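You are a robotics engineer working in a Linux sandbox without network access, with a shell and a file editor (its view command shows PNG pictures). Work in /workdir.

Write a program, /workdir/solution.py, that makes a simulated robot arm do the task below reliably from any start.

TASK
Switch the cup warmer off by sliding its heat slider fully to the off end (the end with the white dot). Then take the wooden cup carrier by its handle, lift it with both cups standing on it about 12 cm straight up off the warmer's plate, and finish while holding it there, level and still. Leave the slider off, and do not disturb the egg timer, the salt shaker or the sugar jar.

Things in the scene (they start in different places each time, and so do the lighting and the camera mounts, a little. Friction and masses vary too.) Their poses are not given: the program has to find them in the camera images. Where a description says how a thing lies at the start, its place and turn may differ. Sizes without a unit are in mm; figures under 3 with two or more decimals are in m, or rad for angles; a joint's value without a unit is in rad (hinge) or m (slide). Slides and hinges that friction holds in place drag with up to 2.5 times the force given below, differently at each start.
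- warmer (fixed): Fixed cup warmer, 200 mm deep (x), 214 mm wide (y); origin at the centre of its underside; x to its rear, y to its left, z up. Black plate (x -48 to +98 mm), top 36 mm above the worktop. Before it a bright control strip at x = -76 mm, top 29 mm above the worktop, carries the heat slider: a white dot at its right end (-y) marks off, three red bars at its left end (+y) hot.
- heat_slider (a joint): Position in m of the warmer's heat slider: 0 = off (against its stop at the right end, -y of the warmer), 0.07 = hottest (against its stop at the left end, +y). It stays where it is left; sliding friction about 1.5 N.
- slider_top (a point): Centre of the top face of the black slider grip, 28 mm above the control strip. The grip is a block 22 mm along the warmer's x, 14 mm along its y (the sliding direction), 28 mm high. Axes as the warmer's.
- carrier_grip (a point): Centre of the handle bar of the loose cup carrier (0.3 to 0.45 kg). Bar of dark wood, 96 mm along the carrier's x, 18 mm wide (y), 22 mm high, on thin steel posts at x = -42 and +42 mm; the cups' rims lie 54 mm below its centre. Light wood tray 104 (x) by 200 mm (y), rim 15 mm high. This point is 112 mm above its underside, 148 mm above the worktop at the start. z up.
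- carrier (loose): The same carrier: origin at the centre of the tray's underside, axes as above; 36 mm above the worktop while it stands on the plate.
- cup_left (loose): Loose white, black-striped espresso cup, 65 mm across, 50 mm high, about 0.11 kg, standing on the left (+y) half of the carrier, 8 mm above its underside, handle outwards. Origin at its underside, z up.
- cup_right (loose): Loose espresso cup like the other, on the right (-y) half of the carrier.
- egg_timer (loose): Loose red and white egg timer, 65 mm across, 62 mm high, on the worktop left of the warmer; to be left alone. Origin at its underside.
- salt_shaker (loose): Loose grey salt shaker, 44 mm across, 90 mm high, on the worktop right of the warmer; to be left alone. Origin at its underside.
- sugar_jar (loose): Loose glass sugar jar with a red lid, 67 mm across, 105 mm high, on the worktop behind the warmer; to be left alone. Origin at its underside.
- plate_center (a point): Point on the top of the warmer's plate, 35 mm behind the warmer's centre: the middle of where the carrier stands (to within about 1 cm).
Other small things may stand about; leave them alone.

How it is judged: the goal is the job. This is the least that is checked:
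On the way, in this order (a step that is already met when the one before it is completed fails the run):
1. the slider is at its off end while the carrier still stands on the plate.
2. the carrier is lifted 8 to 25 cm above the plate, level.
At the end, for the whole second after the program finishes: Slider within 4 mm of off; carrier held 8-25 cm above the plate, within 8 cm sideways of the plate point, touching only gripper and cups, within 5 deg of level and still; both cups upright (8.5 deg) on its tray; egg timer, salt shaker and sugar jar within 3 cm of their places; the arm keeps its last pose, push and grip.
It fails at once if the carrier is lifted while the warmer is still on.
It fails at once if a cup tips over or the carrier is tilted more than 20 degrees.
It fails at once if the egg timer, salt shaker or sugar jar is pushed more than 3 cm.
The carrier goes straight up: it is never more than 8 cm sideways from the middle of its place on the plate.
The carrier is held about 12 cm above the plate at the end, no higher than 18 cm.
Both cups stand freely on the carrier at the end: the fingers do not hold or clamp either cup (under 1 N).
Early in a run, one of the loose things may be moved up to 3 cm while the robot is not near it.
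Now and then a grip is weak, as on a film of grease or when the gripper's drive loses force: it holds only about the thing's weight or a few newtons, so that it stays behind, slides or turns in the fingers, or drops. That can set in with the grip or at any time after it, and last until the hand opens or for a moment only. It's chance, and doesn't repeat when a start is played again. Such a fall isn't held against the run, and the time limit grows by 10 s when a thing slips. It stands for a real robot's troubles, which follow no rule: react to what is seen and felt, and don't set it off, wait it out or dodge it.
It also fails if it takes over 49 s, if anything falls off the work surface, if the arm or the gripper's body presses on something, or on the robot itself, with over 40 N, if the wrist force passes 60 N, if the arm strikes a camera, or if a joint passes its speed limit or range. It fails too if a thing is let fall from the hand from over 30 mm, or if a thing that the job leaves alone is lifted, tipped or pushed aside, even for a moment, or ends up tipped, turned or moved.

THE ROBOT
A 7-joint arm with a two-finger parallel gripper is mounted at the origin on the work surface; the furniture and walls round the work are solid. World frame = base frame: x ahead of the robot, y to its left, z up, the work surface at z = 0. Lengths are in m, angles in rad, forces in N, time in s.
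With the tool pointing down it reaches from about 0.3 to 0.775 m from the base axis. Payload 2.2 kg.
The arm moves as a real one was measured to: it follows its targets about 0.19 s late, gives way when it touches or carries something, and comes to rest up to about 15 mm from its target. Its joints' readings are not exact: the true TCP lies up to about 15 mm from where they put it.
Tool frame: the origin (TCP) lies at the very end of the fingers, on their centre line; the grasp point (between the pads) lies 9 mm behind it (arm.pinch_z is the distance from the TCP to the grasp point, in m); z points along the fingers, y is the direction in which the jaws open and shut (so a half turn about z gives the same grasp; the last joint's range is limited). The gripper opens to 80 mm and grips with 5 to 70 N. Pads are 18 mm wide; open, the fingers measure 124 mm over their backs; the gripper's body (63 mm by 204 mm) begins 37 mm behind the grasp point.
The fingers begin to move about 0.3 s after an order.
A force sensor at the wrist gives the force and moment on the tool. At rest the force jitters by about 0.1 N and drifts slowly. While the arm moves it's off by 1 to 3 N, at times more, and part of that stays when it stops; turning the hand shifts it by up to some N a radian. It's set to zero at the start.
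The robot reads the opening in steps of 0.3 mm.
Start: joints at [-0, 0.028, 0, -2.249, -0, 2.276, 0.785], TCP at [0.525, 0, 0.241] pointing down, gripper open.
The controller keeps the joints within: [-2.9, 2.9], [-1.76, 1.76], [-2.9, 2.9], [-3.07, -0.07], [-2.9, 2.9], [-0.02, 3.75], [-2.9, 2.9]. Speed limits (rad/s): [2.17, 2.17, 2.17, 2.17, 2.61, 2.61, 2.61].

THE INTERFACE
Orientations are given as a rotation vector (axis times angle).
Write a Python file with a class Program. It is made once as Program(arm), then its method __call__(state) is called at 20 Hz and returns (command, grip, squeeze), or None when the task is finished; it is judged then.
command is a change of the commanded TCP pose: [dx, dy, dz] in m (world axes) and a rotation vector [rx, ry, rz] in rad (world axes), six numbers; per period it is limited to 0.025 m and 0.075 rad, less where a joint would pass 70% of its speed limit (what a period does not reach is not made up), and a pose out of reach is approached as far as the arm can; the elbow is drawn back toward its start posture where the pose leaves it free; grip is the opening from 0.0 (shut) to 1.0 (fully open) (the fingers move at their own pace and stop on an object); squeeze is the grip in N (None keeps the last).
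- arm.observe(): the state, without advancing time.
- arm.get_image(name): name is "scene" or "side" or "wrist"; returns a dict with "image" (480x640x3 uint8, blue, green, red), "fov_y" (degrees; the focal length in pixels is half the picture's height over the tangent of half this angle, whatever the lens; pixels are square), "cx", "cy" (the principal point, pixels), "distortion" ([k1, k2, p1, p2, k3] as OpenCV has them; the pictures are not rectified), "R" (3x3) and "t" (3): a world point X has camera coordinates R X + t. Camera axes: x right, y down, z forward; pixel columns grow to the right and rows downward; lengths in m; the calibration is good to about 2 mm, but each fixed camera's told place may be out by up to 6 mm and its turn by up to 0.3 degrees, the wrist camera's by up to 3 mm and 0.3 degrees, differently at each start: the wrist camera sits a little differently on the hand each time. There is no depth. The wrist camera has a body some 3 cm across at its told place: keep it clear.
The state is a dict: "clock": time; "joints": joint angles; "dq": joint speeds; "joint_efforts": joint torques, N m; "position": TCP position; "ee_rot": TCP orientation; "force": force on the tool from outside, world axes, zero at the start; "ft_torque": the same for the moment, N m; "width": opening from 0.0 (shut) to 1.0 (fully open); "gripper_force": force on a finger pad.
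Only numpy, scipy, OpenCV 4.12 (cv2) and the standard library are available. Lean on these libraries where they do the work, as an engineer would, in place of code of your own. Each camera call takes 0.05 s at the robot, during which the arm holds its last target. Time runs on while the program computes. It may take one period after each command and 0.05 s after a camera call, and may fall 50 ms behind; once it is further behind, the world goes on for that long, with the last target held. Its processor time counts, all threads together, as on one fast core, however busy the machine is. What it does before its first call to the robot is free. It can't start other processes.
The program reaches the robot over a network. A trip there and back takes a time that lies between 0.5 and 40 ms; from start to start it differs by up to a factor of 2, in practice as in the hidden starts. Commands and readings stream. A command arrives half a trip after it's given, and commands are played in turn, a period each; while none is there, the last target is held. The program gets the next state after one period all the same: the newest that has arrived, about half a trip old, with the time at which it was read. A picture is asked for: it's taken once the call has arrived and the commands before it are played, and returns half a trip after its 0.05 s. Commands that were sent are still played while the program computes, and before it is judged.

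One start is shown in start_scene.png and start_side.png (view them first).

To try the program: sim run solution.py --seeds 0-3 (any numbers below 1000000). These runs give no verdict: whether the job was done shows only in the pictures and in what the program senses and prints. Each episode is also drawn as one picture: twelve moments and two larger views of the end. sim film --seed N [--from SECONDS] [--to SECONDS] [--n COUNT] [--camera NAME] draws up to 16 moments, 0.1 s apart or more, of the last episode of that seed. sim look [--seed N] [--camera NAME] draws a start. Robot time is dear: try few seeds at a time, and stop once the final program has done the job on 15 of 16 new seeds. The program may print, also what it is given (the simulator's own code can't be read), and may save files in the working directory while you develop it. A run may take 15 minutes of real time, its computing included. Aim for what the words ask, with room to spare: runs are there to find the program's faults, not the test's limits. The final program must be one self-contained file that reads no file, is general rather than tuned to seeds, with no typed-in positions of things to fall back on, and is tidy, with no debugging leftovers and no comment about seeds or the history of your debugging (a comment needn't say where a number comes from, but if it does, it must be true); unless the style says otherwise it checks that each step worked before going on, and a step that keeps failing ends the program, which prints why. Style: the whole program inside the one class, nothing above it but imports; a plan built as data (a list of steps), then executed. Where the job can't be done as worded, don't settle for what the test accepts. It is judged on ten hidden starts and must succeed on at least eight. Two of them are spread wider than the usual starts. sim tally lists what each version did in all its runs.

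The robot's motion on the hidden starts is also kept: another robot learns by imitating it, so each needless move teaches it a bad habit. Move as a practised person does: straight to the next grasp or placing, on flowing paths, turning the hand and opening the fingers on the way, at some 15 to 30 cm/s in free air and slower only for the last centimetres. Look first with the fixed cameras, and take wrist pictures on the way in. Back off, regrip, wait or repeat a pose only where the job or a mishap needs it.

View /workdir/start_scene.png

View /workdir/start_side.png

```bash
cd /workdir; ls -la; sim --help; sim run --help; sim look --help; sim film --help; nproc; python3 -c "import scipy,cv2,numpy;print(scipy.__version__,cv2.__version__,numpy.__version__)"
```

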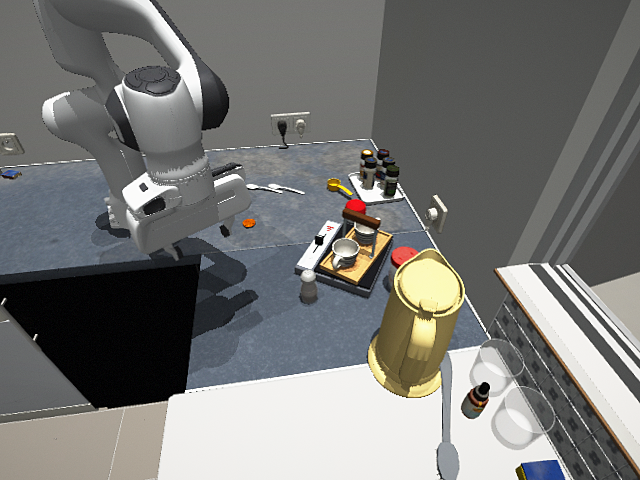

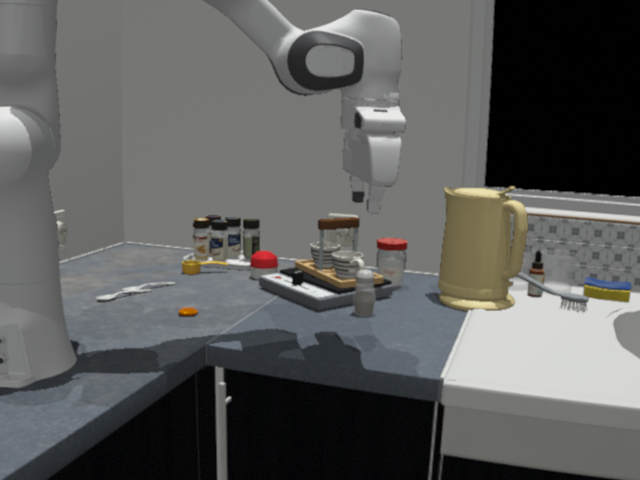

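```text
total 820
drwxr-xr-x  3 agent agent   4096 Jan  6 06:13 .
drwxr-xr-x 23 root  root    4096 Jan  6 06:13 ..
drwxr-xr-x  2 agent agent   4096 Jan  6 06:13 pics
-rw-r--r--  1 agent agent 477724 Jan  1  1970 start_scene.png
-rw-r--r--  1 agent agent 344829 Jan  1  1970 start_side.png
usage: sim [-h] {run,look,film,tally} ...

positional arguments:
  {run,look,film,tally}

options:
  -h, --help            show this help message and exit
usage: sim run [-h] [--seeds SEEDS] [--film] program

positional arguments:
  program

options:
  -h, --help     show this help message and exit
  --seeds SEEDS
  --film
usage: sim look [-h] [--seed SEED] [--camera CAMERA]

options:
  -h, --help       show this help message and exit
  --seed SEED
  --camera CAMERA
usage: sim film [-h] [--seed SEED] [--from START] [--to STOP] [--n N]
                [--camera CAMERA]

options:
  -h, --help       show this help message and exit
  --seed SEED
  --from START
  --to STOP
  --n N
  --camera CAMERA
4
1.16.1 4.12.0 2.3.5
```

```bash
cd /workdir; for s in 0 1 2 3; do sim look --seed $s; done; sim look --seed 0 --camera wrist; ls -la pics
```

```text
picture: /workdir/pics/look_1.png
picture: /workdir/pics/look_2.png
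picture: /workdir/pics/look_3.png
picture: /workdir/pics/look_4.png
picture: /workdir/pics/look_5.png
total 2180
drwxr-xr-x 2 agent agent   4096 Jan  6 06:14 .
drwxr-xr-x 3 agent agent   4096 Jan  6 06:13 ..
-rw-r--r-- 1 agent agent 459207 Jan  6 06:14 look_1.png
-rw-r--r-- 1 agent agent 475944 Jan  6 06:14 look_2.png
-rw-r--r-- 1 agent agent 476997 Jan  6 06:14 look_3.png
-rw-r--r-- 1 agent agent 467855 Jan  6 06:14 look_4.png
-rw-r--r-- 1 agent agent 329360 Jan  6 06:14 look_5.png
```

```bash
cd /workdir; python3 -c "
import cv2,numpy as np
I=[cv2.imread(f'pics/look_{i}.png') for i in range(1,6)]
print([i.shape for i in I])
cv2.imwrite('m.png',np.vstack([np.hstack(I[:2]),np.hstack(I[2:4])]))"
```

View /workdir/m.png

View /workdir/pics/look_5.png

```text
[(480, 640, 3), (480, 640, 3), (480, 640, 3), (480, 640, 3), (480, 640, 3)]
```

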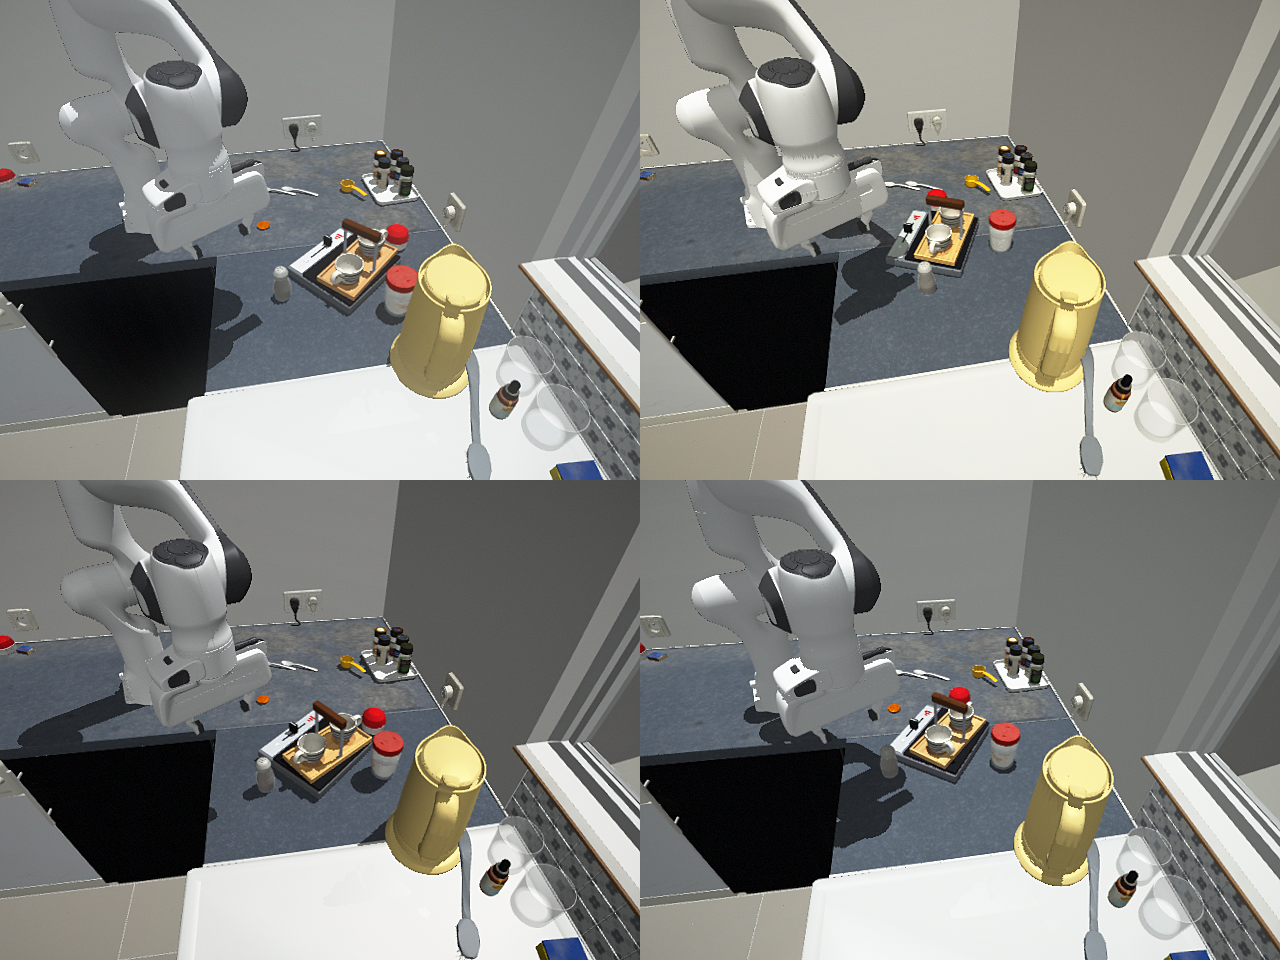

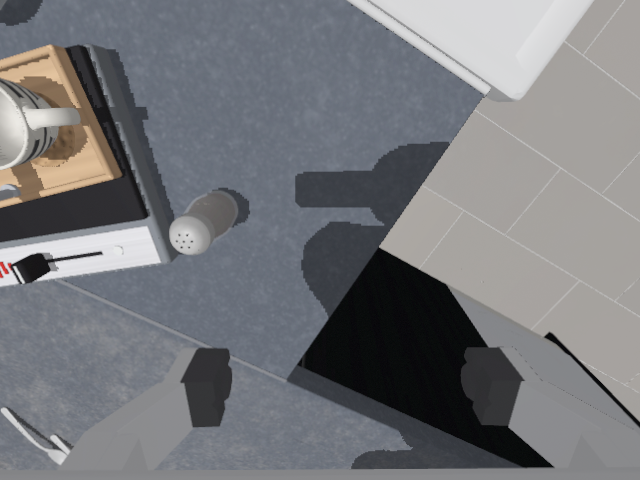

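```bash
cd /workdir; mkdir -p data; cat > cap.py <<'E'
import numpy as np, pickle, time, os
class Program:
    def __init__(s, arm):
        s.arm=arm
    def __call__(s, st):
        d={n:s.arm.get_image(n) for n in ('scene','side','wrist')}
        d['state']=st
        k=len([f for f in os.listdir('/workdir/data') if f.startswith('s')])
        pickle.dump(d,open(f'/workdir/data/s{k}.pkl','wb'))
        np.set_printoptions(precision=4,suppress=True)
        if k==0:
            print(st, s.arm.pinch_z, dir(s.arm))
        for n in ('scene','side','wrist'):
            c=d[n]; R=np.array(c['R']); print(n,-R.T@np.array(c['t']),R[2],c['fov_y'],c['cx'],c['cy'],c['distortion'])
        return None
E
sim run cap.py --seeds 0-0; ls data
```

```text
seed 0: ran (1.5 s)
  peaks (forces smoothed over 0.04 s; joint_speed as a share of its limit): {'wrist_N': 0.05, 'joint_speed': 0.0}
  printed:
    {'clock': 0.0, 'joints': array([-0.0001,  0.027 ,  0.0001, -2.248 , -0.    ,  2.2765,  0.7854]), 'dq': array([-0.0029, -0.001 , -0.002 , -0.0001,  0.0013,  0.0042,  0.0006]), 'joint_efforts': array([ -0.0082, -28.9351,   0.0327,  20.6781,   0.4709,   2.2095,
            -0.0349]), 'position': array([0.5254, 0.    , 0.2419]), 'ee_rot': array([-3.1416,  0.    , -0.0023]), 'force': array([0., 0., 0.]), 'ft_torque': array([-0.0019, -0.0012, -0.0029]), 'gripper_force': 0.0, 'width': 0.9994285714285716} 0.0088 ['PlanningError', '__class__', '__delattr__', '__dict__', '__dir__', '__doc__', '__eq__', '__format__', '__ge__', '__getattribute__', '__getstate__', '__gt__', '__hash__', '__init__', '__init_subclass__', '__le__', '__lt__', '__module__', '__ne__', '__new__', '__reduce__', '__reduce_ex__', '__repr__', '__setattr__', '__sizeof__', '__str__', '__subclasshook__', '__weakref__', 'get_image', 'observe', 'pinch_z']
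    scene [ 1.0125 -0.1584  0.6559] [-0.6055  0.4794 -0.6353] 67.43082037234088 320.09153629345747 237.30893707806948 [-0.0362  0.      0.      0.      0.    ]
    side [ 0.2101 -0.9976  0.367 ] [ 0.2278  0.9543 -0.1933] 38.90697659235358 320.2200360369802 248.3331026823544 [-0.1881  0.      0.      0.      0.    ]
    wrist [0.606  0.0088 0.3335] [-0.3635  0.     -0.9316] 71.64531218826812 318.69359519128835 239.06582051354317 [-0.0046  0.      0.      0.      0.    ]
1 run
s0.pkl
```

```bash
cd /workdir; sim run cap.py --seeds 1-11 | grep -v peaks; python3 -c "
import cv2,numpy as np,pickle
for n,(x,y,w,h) in dict(scene=(230,150,213,170),side=(220,170,213,170),wrist=(0,0,640,480)).items():
  I=[cv2.resize(pickle.load(open(f'data/s{i}.pkl','rb'))[n]['image'][y:y+h,x:x+w],(480,380),interpolation=cv2.INTER_CUBIC) for i in range(12)]
  cv2.imwrite(n+'_m.png',np.vstack([np.hstack(I[k:k+4]) for k in (0,4,8)]))"
```

View /workdir/scene_m.png

View /workdir/side_m.png

View /workdir/wrist_m.png

```text
seed 1: ran (1.5 s)
  printed:
    scene [ 1.0287 -0.14    0.6585] [-0.5773  0.4878 -0.6548] 67.43082037234088 320.09153629345747 237.30893707806948 [-0.0362  0.      0.      0.      0.    ]
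    side [ 0.2277 -0.9926  0.3902] [ 0.216   0.9498 -0.2264] 38.90697659235358 320.2200360369802 248.3331026823544 [-0.1881  0.      0.      0.      0.    ]
    wrist [0.606  0.0088 0.3335] [-0.3635  0.     -0.9316] 71.64531218826812 318.69359519128835 239.06582051354317 [-0.0046  0.      0.      0.      0.    ]
seed 2: ran (1.5 s)
  printed:
    scene [ 1.0078 -0.1587  0.6645] [-0.5865  0.4751 -0.656 ] 67.43082037234088 320.09153629345747 237.30893707806948 [-0.0362  0.      0.      0.      0.    ]
    side [ 0.2328 -0.9976  0.3853] [ 0.2179  0.9566 -0.1937] 38.90697659235358 320.2200360369802 248.3331026823544 [-0.1881  0.      0.      0.      0.    ]
    wrist [0.606  0.0088 0.3335] [-0.3635  0.     -0.9316] 71.64531218826812 318.69359519128835 239.06582051354317 [-0.0046  0.      0.      0.      0.    ]
seed 3: ran (1.49 s)
  printed:
    scene [ 1.0174 -0.147   0.6687] [-0.5908  0.4885 -0.6421] 67.43082037234088 320.09153629345747 237.30893707806948 [-0.0362  0.      0.      0.      0.    ]
    side [ 0.2097 -1.0001  0.382 ] [ 0.2322  0.9487 -0.2145] 38.90697659235358 320.2200360369802 248.3331026823544 [-0.1881  0.      0.      0.      0.    ]
    wrist [0.606  0.0088 0.3335] [-0.3635  0.     -0.9316] 71.64531218826812 318.69359519128835 239.06582051354317 [-0.0046  0.      0.      0.      0.    ]
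seed 4: ran (1.51 s)
  printed:
    scene [ 1.0239 -0.1362  0.6802] [-0.5839  0.4562 -0.6716] 67.43082037234088 320.09153629345747 237.30893707806948 [-0.0362  0.      0.      0.      0.    ]
    side [ 0.2167 -0.9913  0.3908] [ 0.2346  0.9504 -0.2044] 38.90697659235358 320.2200360369802 248.3331026823544 [-0.1881  0.      0.      0.      0.    ]
    wrist [0.606  0.0088 0.3335] [-0.3635  0.     -0.9316] 71.64531218826812 318.69359519128835 239.06582051354317 [-0.0046  0.      0.      0.      0.    ]
seed 5: ran (1.48 s)
  printed:
    scene [ 1.0194 -0.1307  0.6571] [-0.5889  0.4902 -0.6426] 67.43082037234088 320.09153629345747 237.30893707806948 [-0.0362  0.      0.      0.      0.    ]
    side [ 0.2387 -1.0028  0.3761] [ 0.1988  0.9597 -0.1988] 38.90697659235358 320.2200360369802 248.3331026823544 [-0.1881  0.      0.      0.      0.    ]
    wrist [0.606  0.0088 0.3335] [-0.3635  0.     -0.9316] 71.64531218826812 318.69359519128835 239.06582051354317 [-0.0046  0.      0.      0.      0.    ]
seed 6: ran (1.51 s)
  printed:
    scene [ 1.0302 -0.1305  0.6812] [-0.5934  0.4682 -0.6547] 67.43082037234088 320.09153629345747 237.30893707806948 [-0.0362  0.      0.      0.      0.    ]
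    side [ 0.213  -1.0026  0.3912] [ 0.2234  0.9514 -0.2119] 38.90697659235358 320.2200360369802 248.3331026823544 [-0.1881  0.      0.      0.      0.    ]
    wrist [0.606  0.0088 0.3335] [-0.3635  0.     -0.9316] 71.64531218826812 318.69359519128835 239.06582051354317 [-0.0046  0.      0.      0.      0.    ]
seed 7: ran (1.49 s)
  printed:
    scene [ 0.9986 -0.1517  0.6528] [-0.5853  0.4947 -0.6424] 67.43082037234088 320.09153629345747 237.30893707806948 [-0.0362  0.      0.      0.      0.    ]
    side [ 0.2119 -1.0166  0.3613] [ 0.2207  0.9577 -0.1845] 38.90697659235358 320.2200360369802 248.3331026823544 [-0.1881  0.      0.      0.      0.    ]
    wrist [0.606  0.0088 0.3335] [-0.3635  0.     -0.9316] 71.64531218826812 318.69359519128835 239.06582051354317 [-0.0046  0.      0.      0.      0.    ]
seed 8: ran (1.5 s)
  printed:
    scene [ 0.9976 -0.1389  0.676 ] [-0.5594  0.4835 -0.6733] 67.43082037234088 320.09153629345747 237.30893707806948 [-0.0362  0.      0.      0.      0.    ]
    side [ 0.2386 -0.9895  0.384 ] [ 0.2251  0.949  -0.2209] 38.90697659235358 320.2200360369802 248.3331026823544 [-0.1881  0.      0.      0.      0.    ]
    wrist [0.606  0.0088 0.3335] [-0.3635  0.     -0.9316] 71.64531218826812 318.69359519128835 239.06582051354317 [-0.0046  0.      0.      0.      0.    ]
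seed 9: ran (1.52 s)
  printed:
    scene [ 1.009  -0.1262  0.6564] [-0.624   0.4505 -0.6385] 67.43082037234088 320.09153629345747 237.30893707806948 [-0.0362  0.      0.      0.      0.    ]
    side [ 0.2289 -1.0173  0.3739] [ 0.217   0.956  -0.1976] 38.90697659235358 320.2200360369802 248.3331026823544 [-0.1881  0.      0.      0.      0.    ]
    wrist [0.606  0.0088 0.3335] [-0.3635  0.     -0.9316] 71.64531218826812 318.69359519128835 239.06582051354317 [-0.0046  0.      0.      0.      0.    ]
seed 10: ran (1.49 s)
  printed:
    scene [ 0.9993 -0.1372  0.6547] [-0.5699  0.4851 -0.6633] 67.43082037234088 320.09153629345747 237.30893707806948 [-0.0362  0.      0.      0.      0.    ]
    side [ 0.2247 -0.9773  0.3669] [ 0.2138  0.9583 -0.1894] 38.90697659235358 320.2200360369802 248.3331026823544 [-0.1881  0.      0.      0.      0.    ]
    wrist [0.606  0.0088 0.3335] [-0.3635  0.     -0.9316] 71.64531218826812 318.69359519128835 239.06582051354317 [-0.0046  0.      0.      0.      0.    ]
seed 11: ran (1.52 s)
  printed:
    scene [ 0.9998 -0.1346  0.6768] [-0.578   0.4814 -0.6589] 67.43082037234088 320.09153629345747 237.30893707806948 [-0.0362  0.      0.      0.      0.    ]
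    side [ 0.2154 -1.0003  0.3721] [ 0.2193  0.9584 -0.1827] 38.90697659235358 320.2200360369802 248.3331026823544 [-0.1881  0.      0.      0.      0.    ]
    wrist [0.606  0.0088 0.3335] [-0.3635  0.     -0.9316] 71.64531218826812 318.69359519128835 239.06582051354317 [-0.0046  0.      0.      0.      0.    ]
11 run
```

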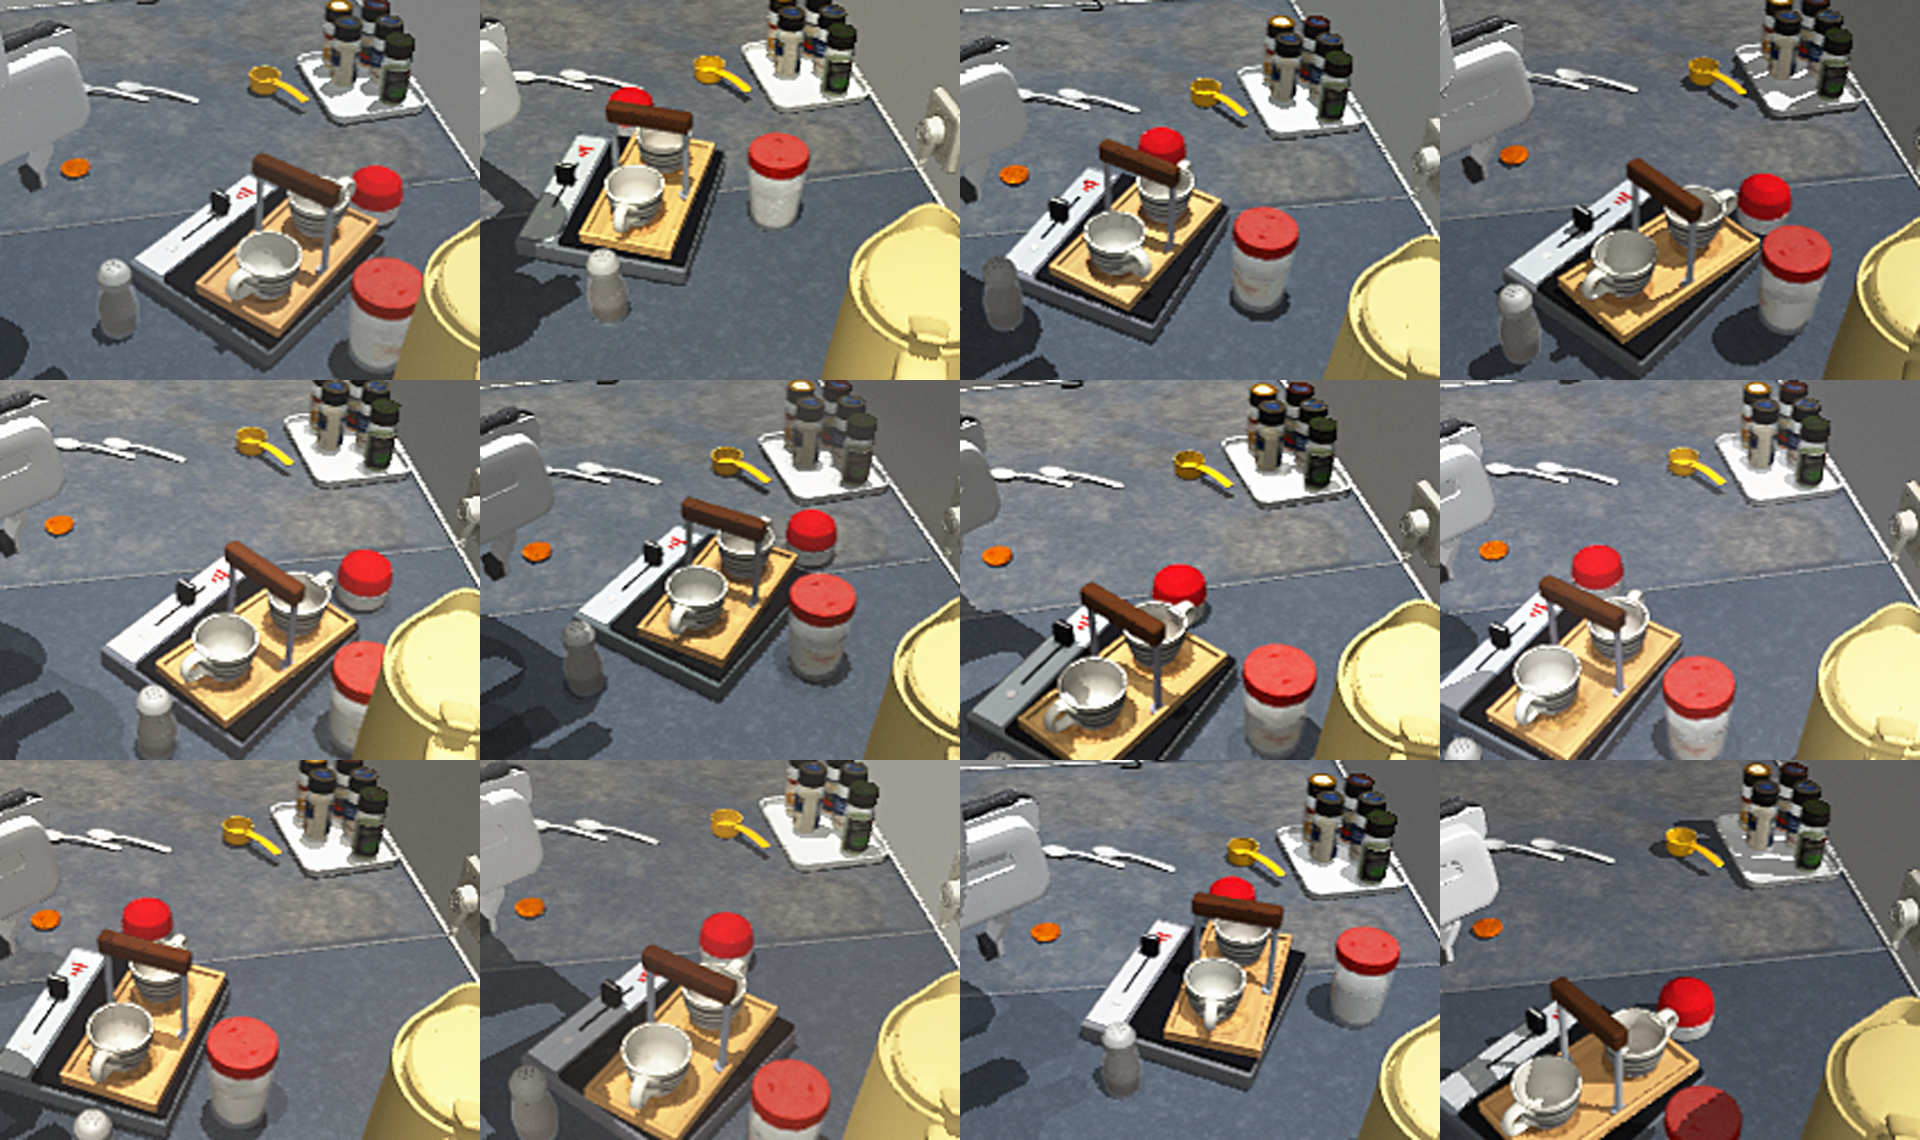

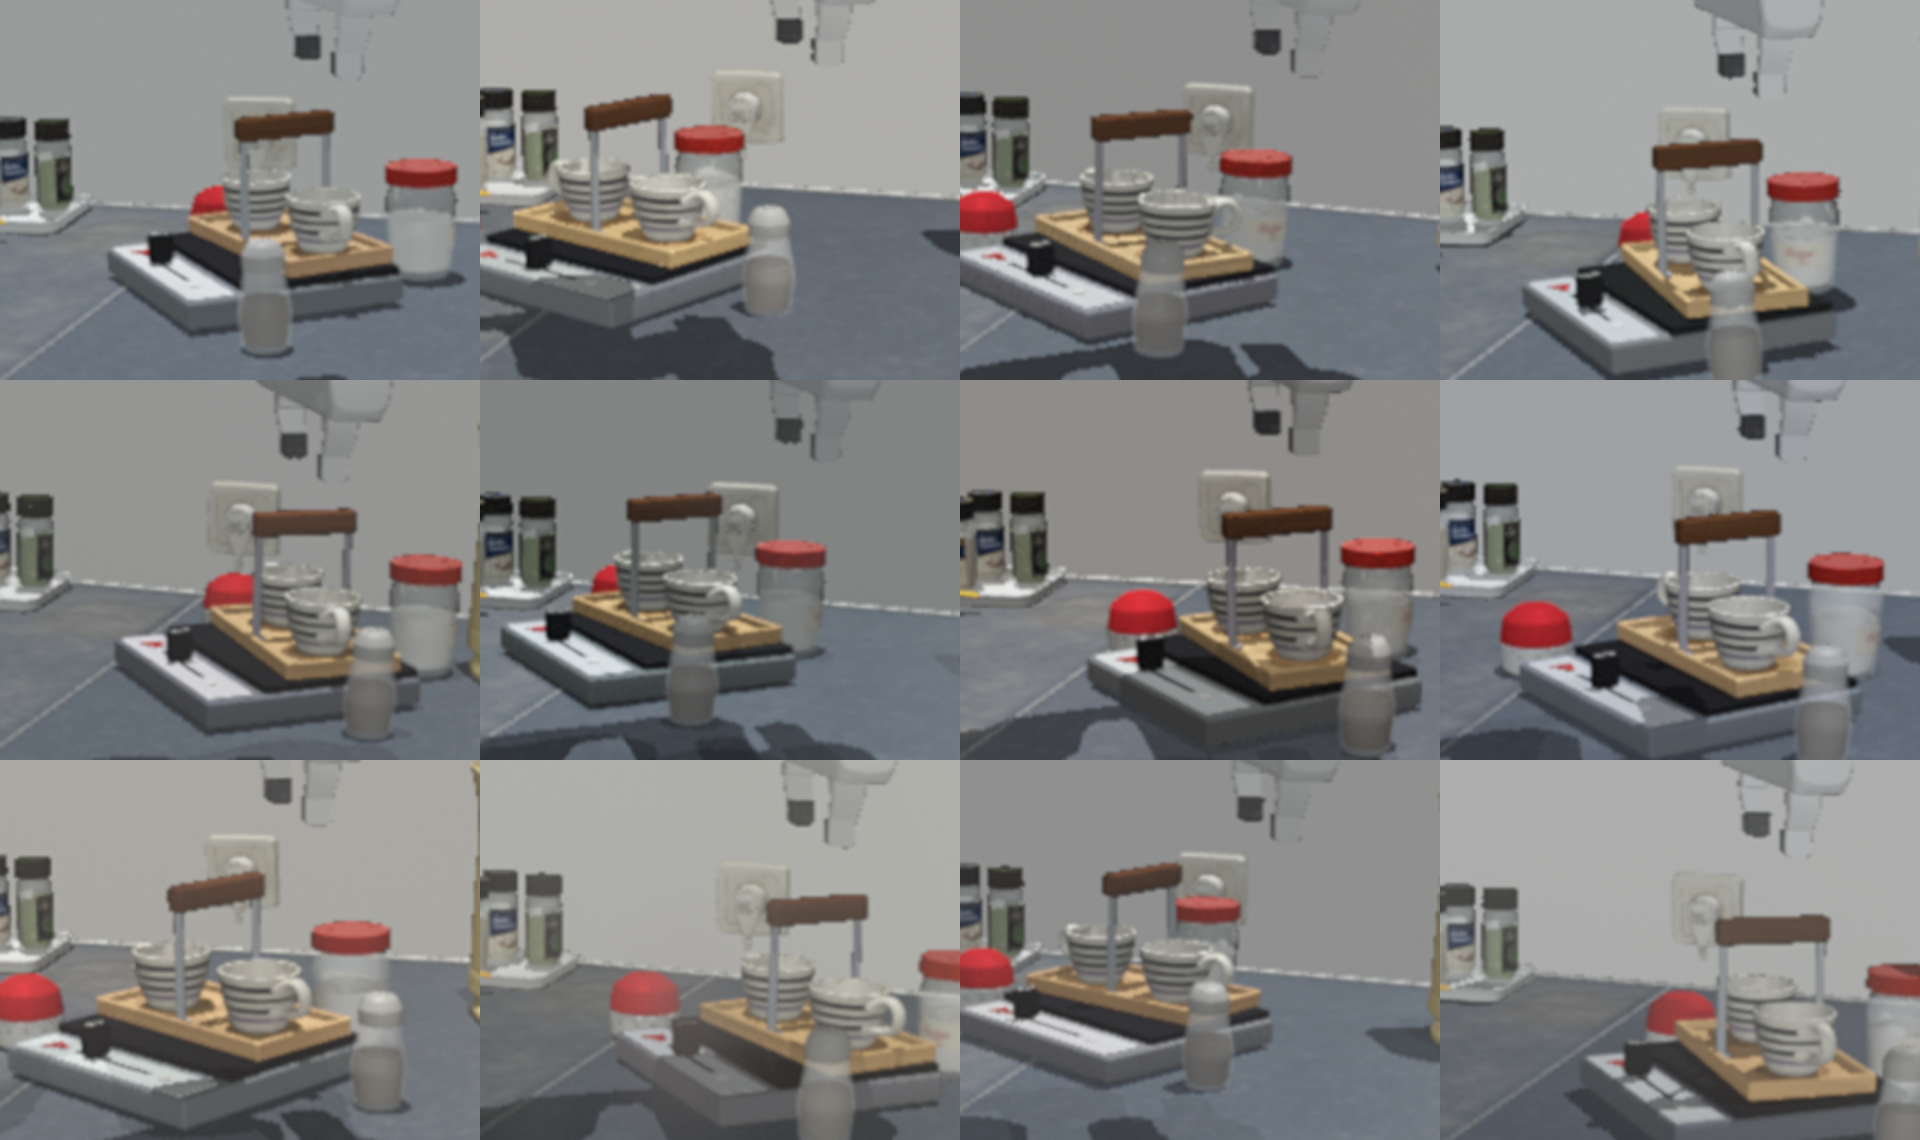

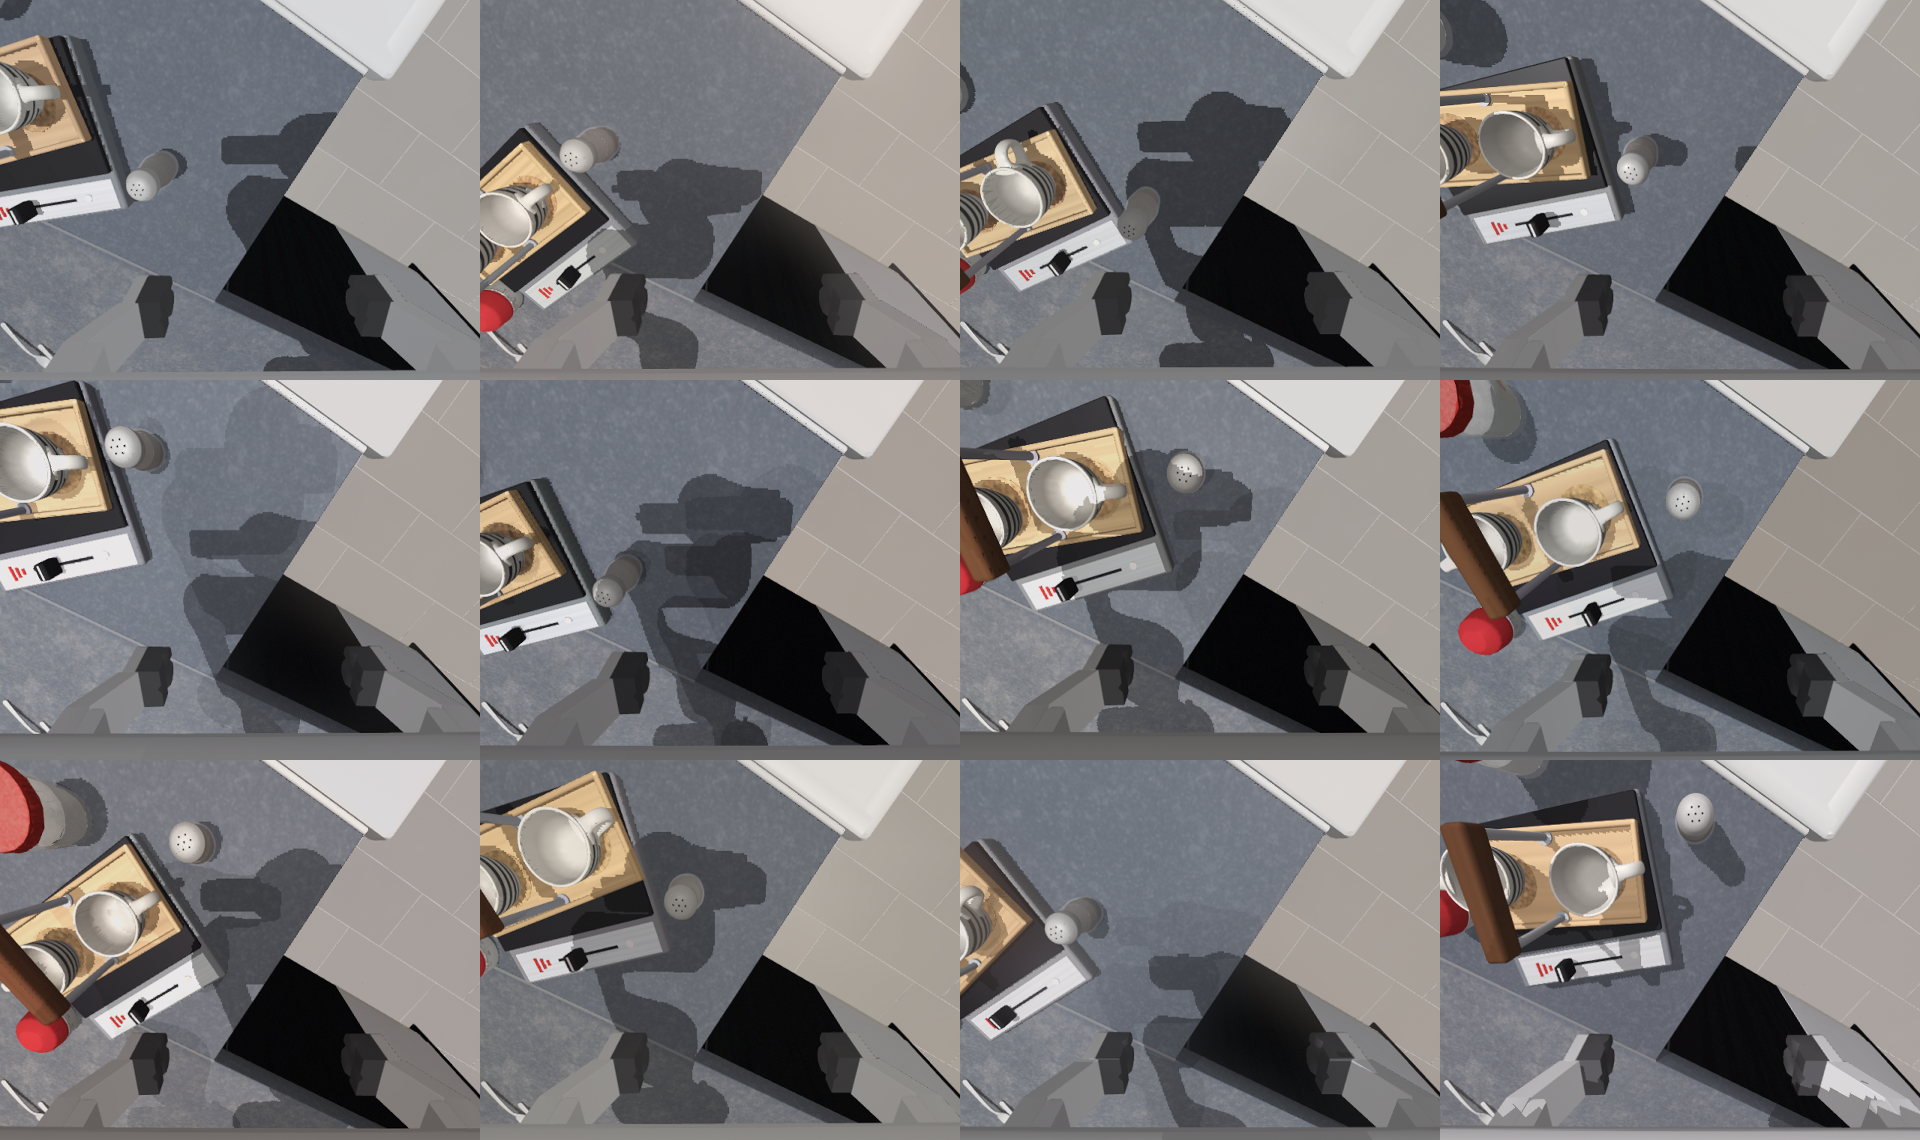

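```bash
cd /workdir; cat > t1.py <<'E'
import cv2,numpy as np,pickle
out=[]
for i in range(12):
    d=pickle.load(open(f'data/s{i}.pkl','rb'))
    row=[]
    for n in ('scene','side'):
        im=d[n]['image']; h=cv2.cvtColor(im,cv2.COLOR_BGR2HSV)
        H,S,V=[h[...,k].astype(int) for k in range(3)]
        o=(im*0.3).astype(np.uint8)
        o[(H>=4)&(H<=14)&(S>50)&(V<150)&(V>25)]=(0,255,0)
        o[(H>14)&(H<=21)&(S>70)&(V>70)]=(0,255,255)
        o[((H<4)|(H>172))&(S>90)&(V>70)]=(0,0,255)
        row.append(o[120:360,200:500])
    out.append(np.hstack(row))
cv2.imwrite('m.png',np.vstack([np.hstack(out[k:k+3]) for k in (0,3,6,9)]))
d=pickle.load(open(f'data/s3.pkl','rb'))
cv2.imwrite('m2.png',cv2.resize(d['wrist']['image'][50:330,0:300],None,fx=4,fy=4,interpolation=cv2.INTER_CUBIC))
E
python3 t1.py
```

View /workdir/m.png

View /workdir/m2.png

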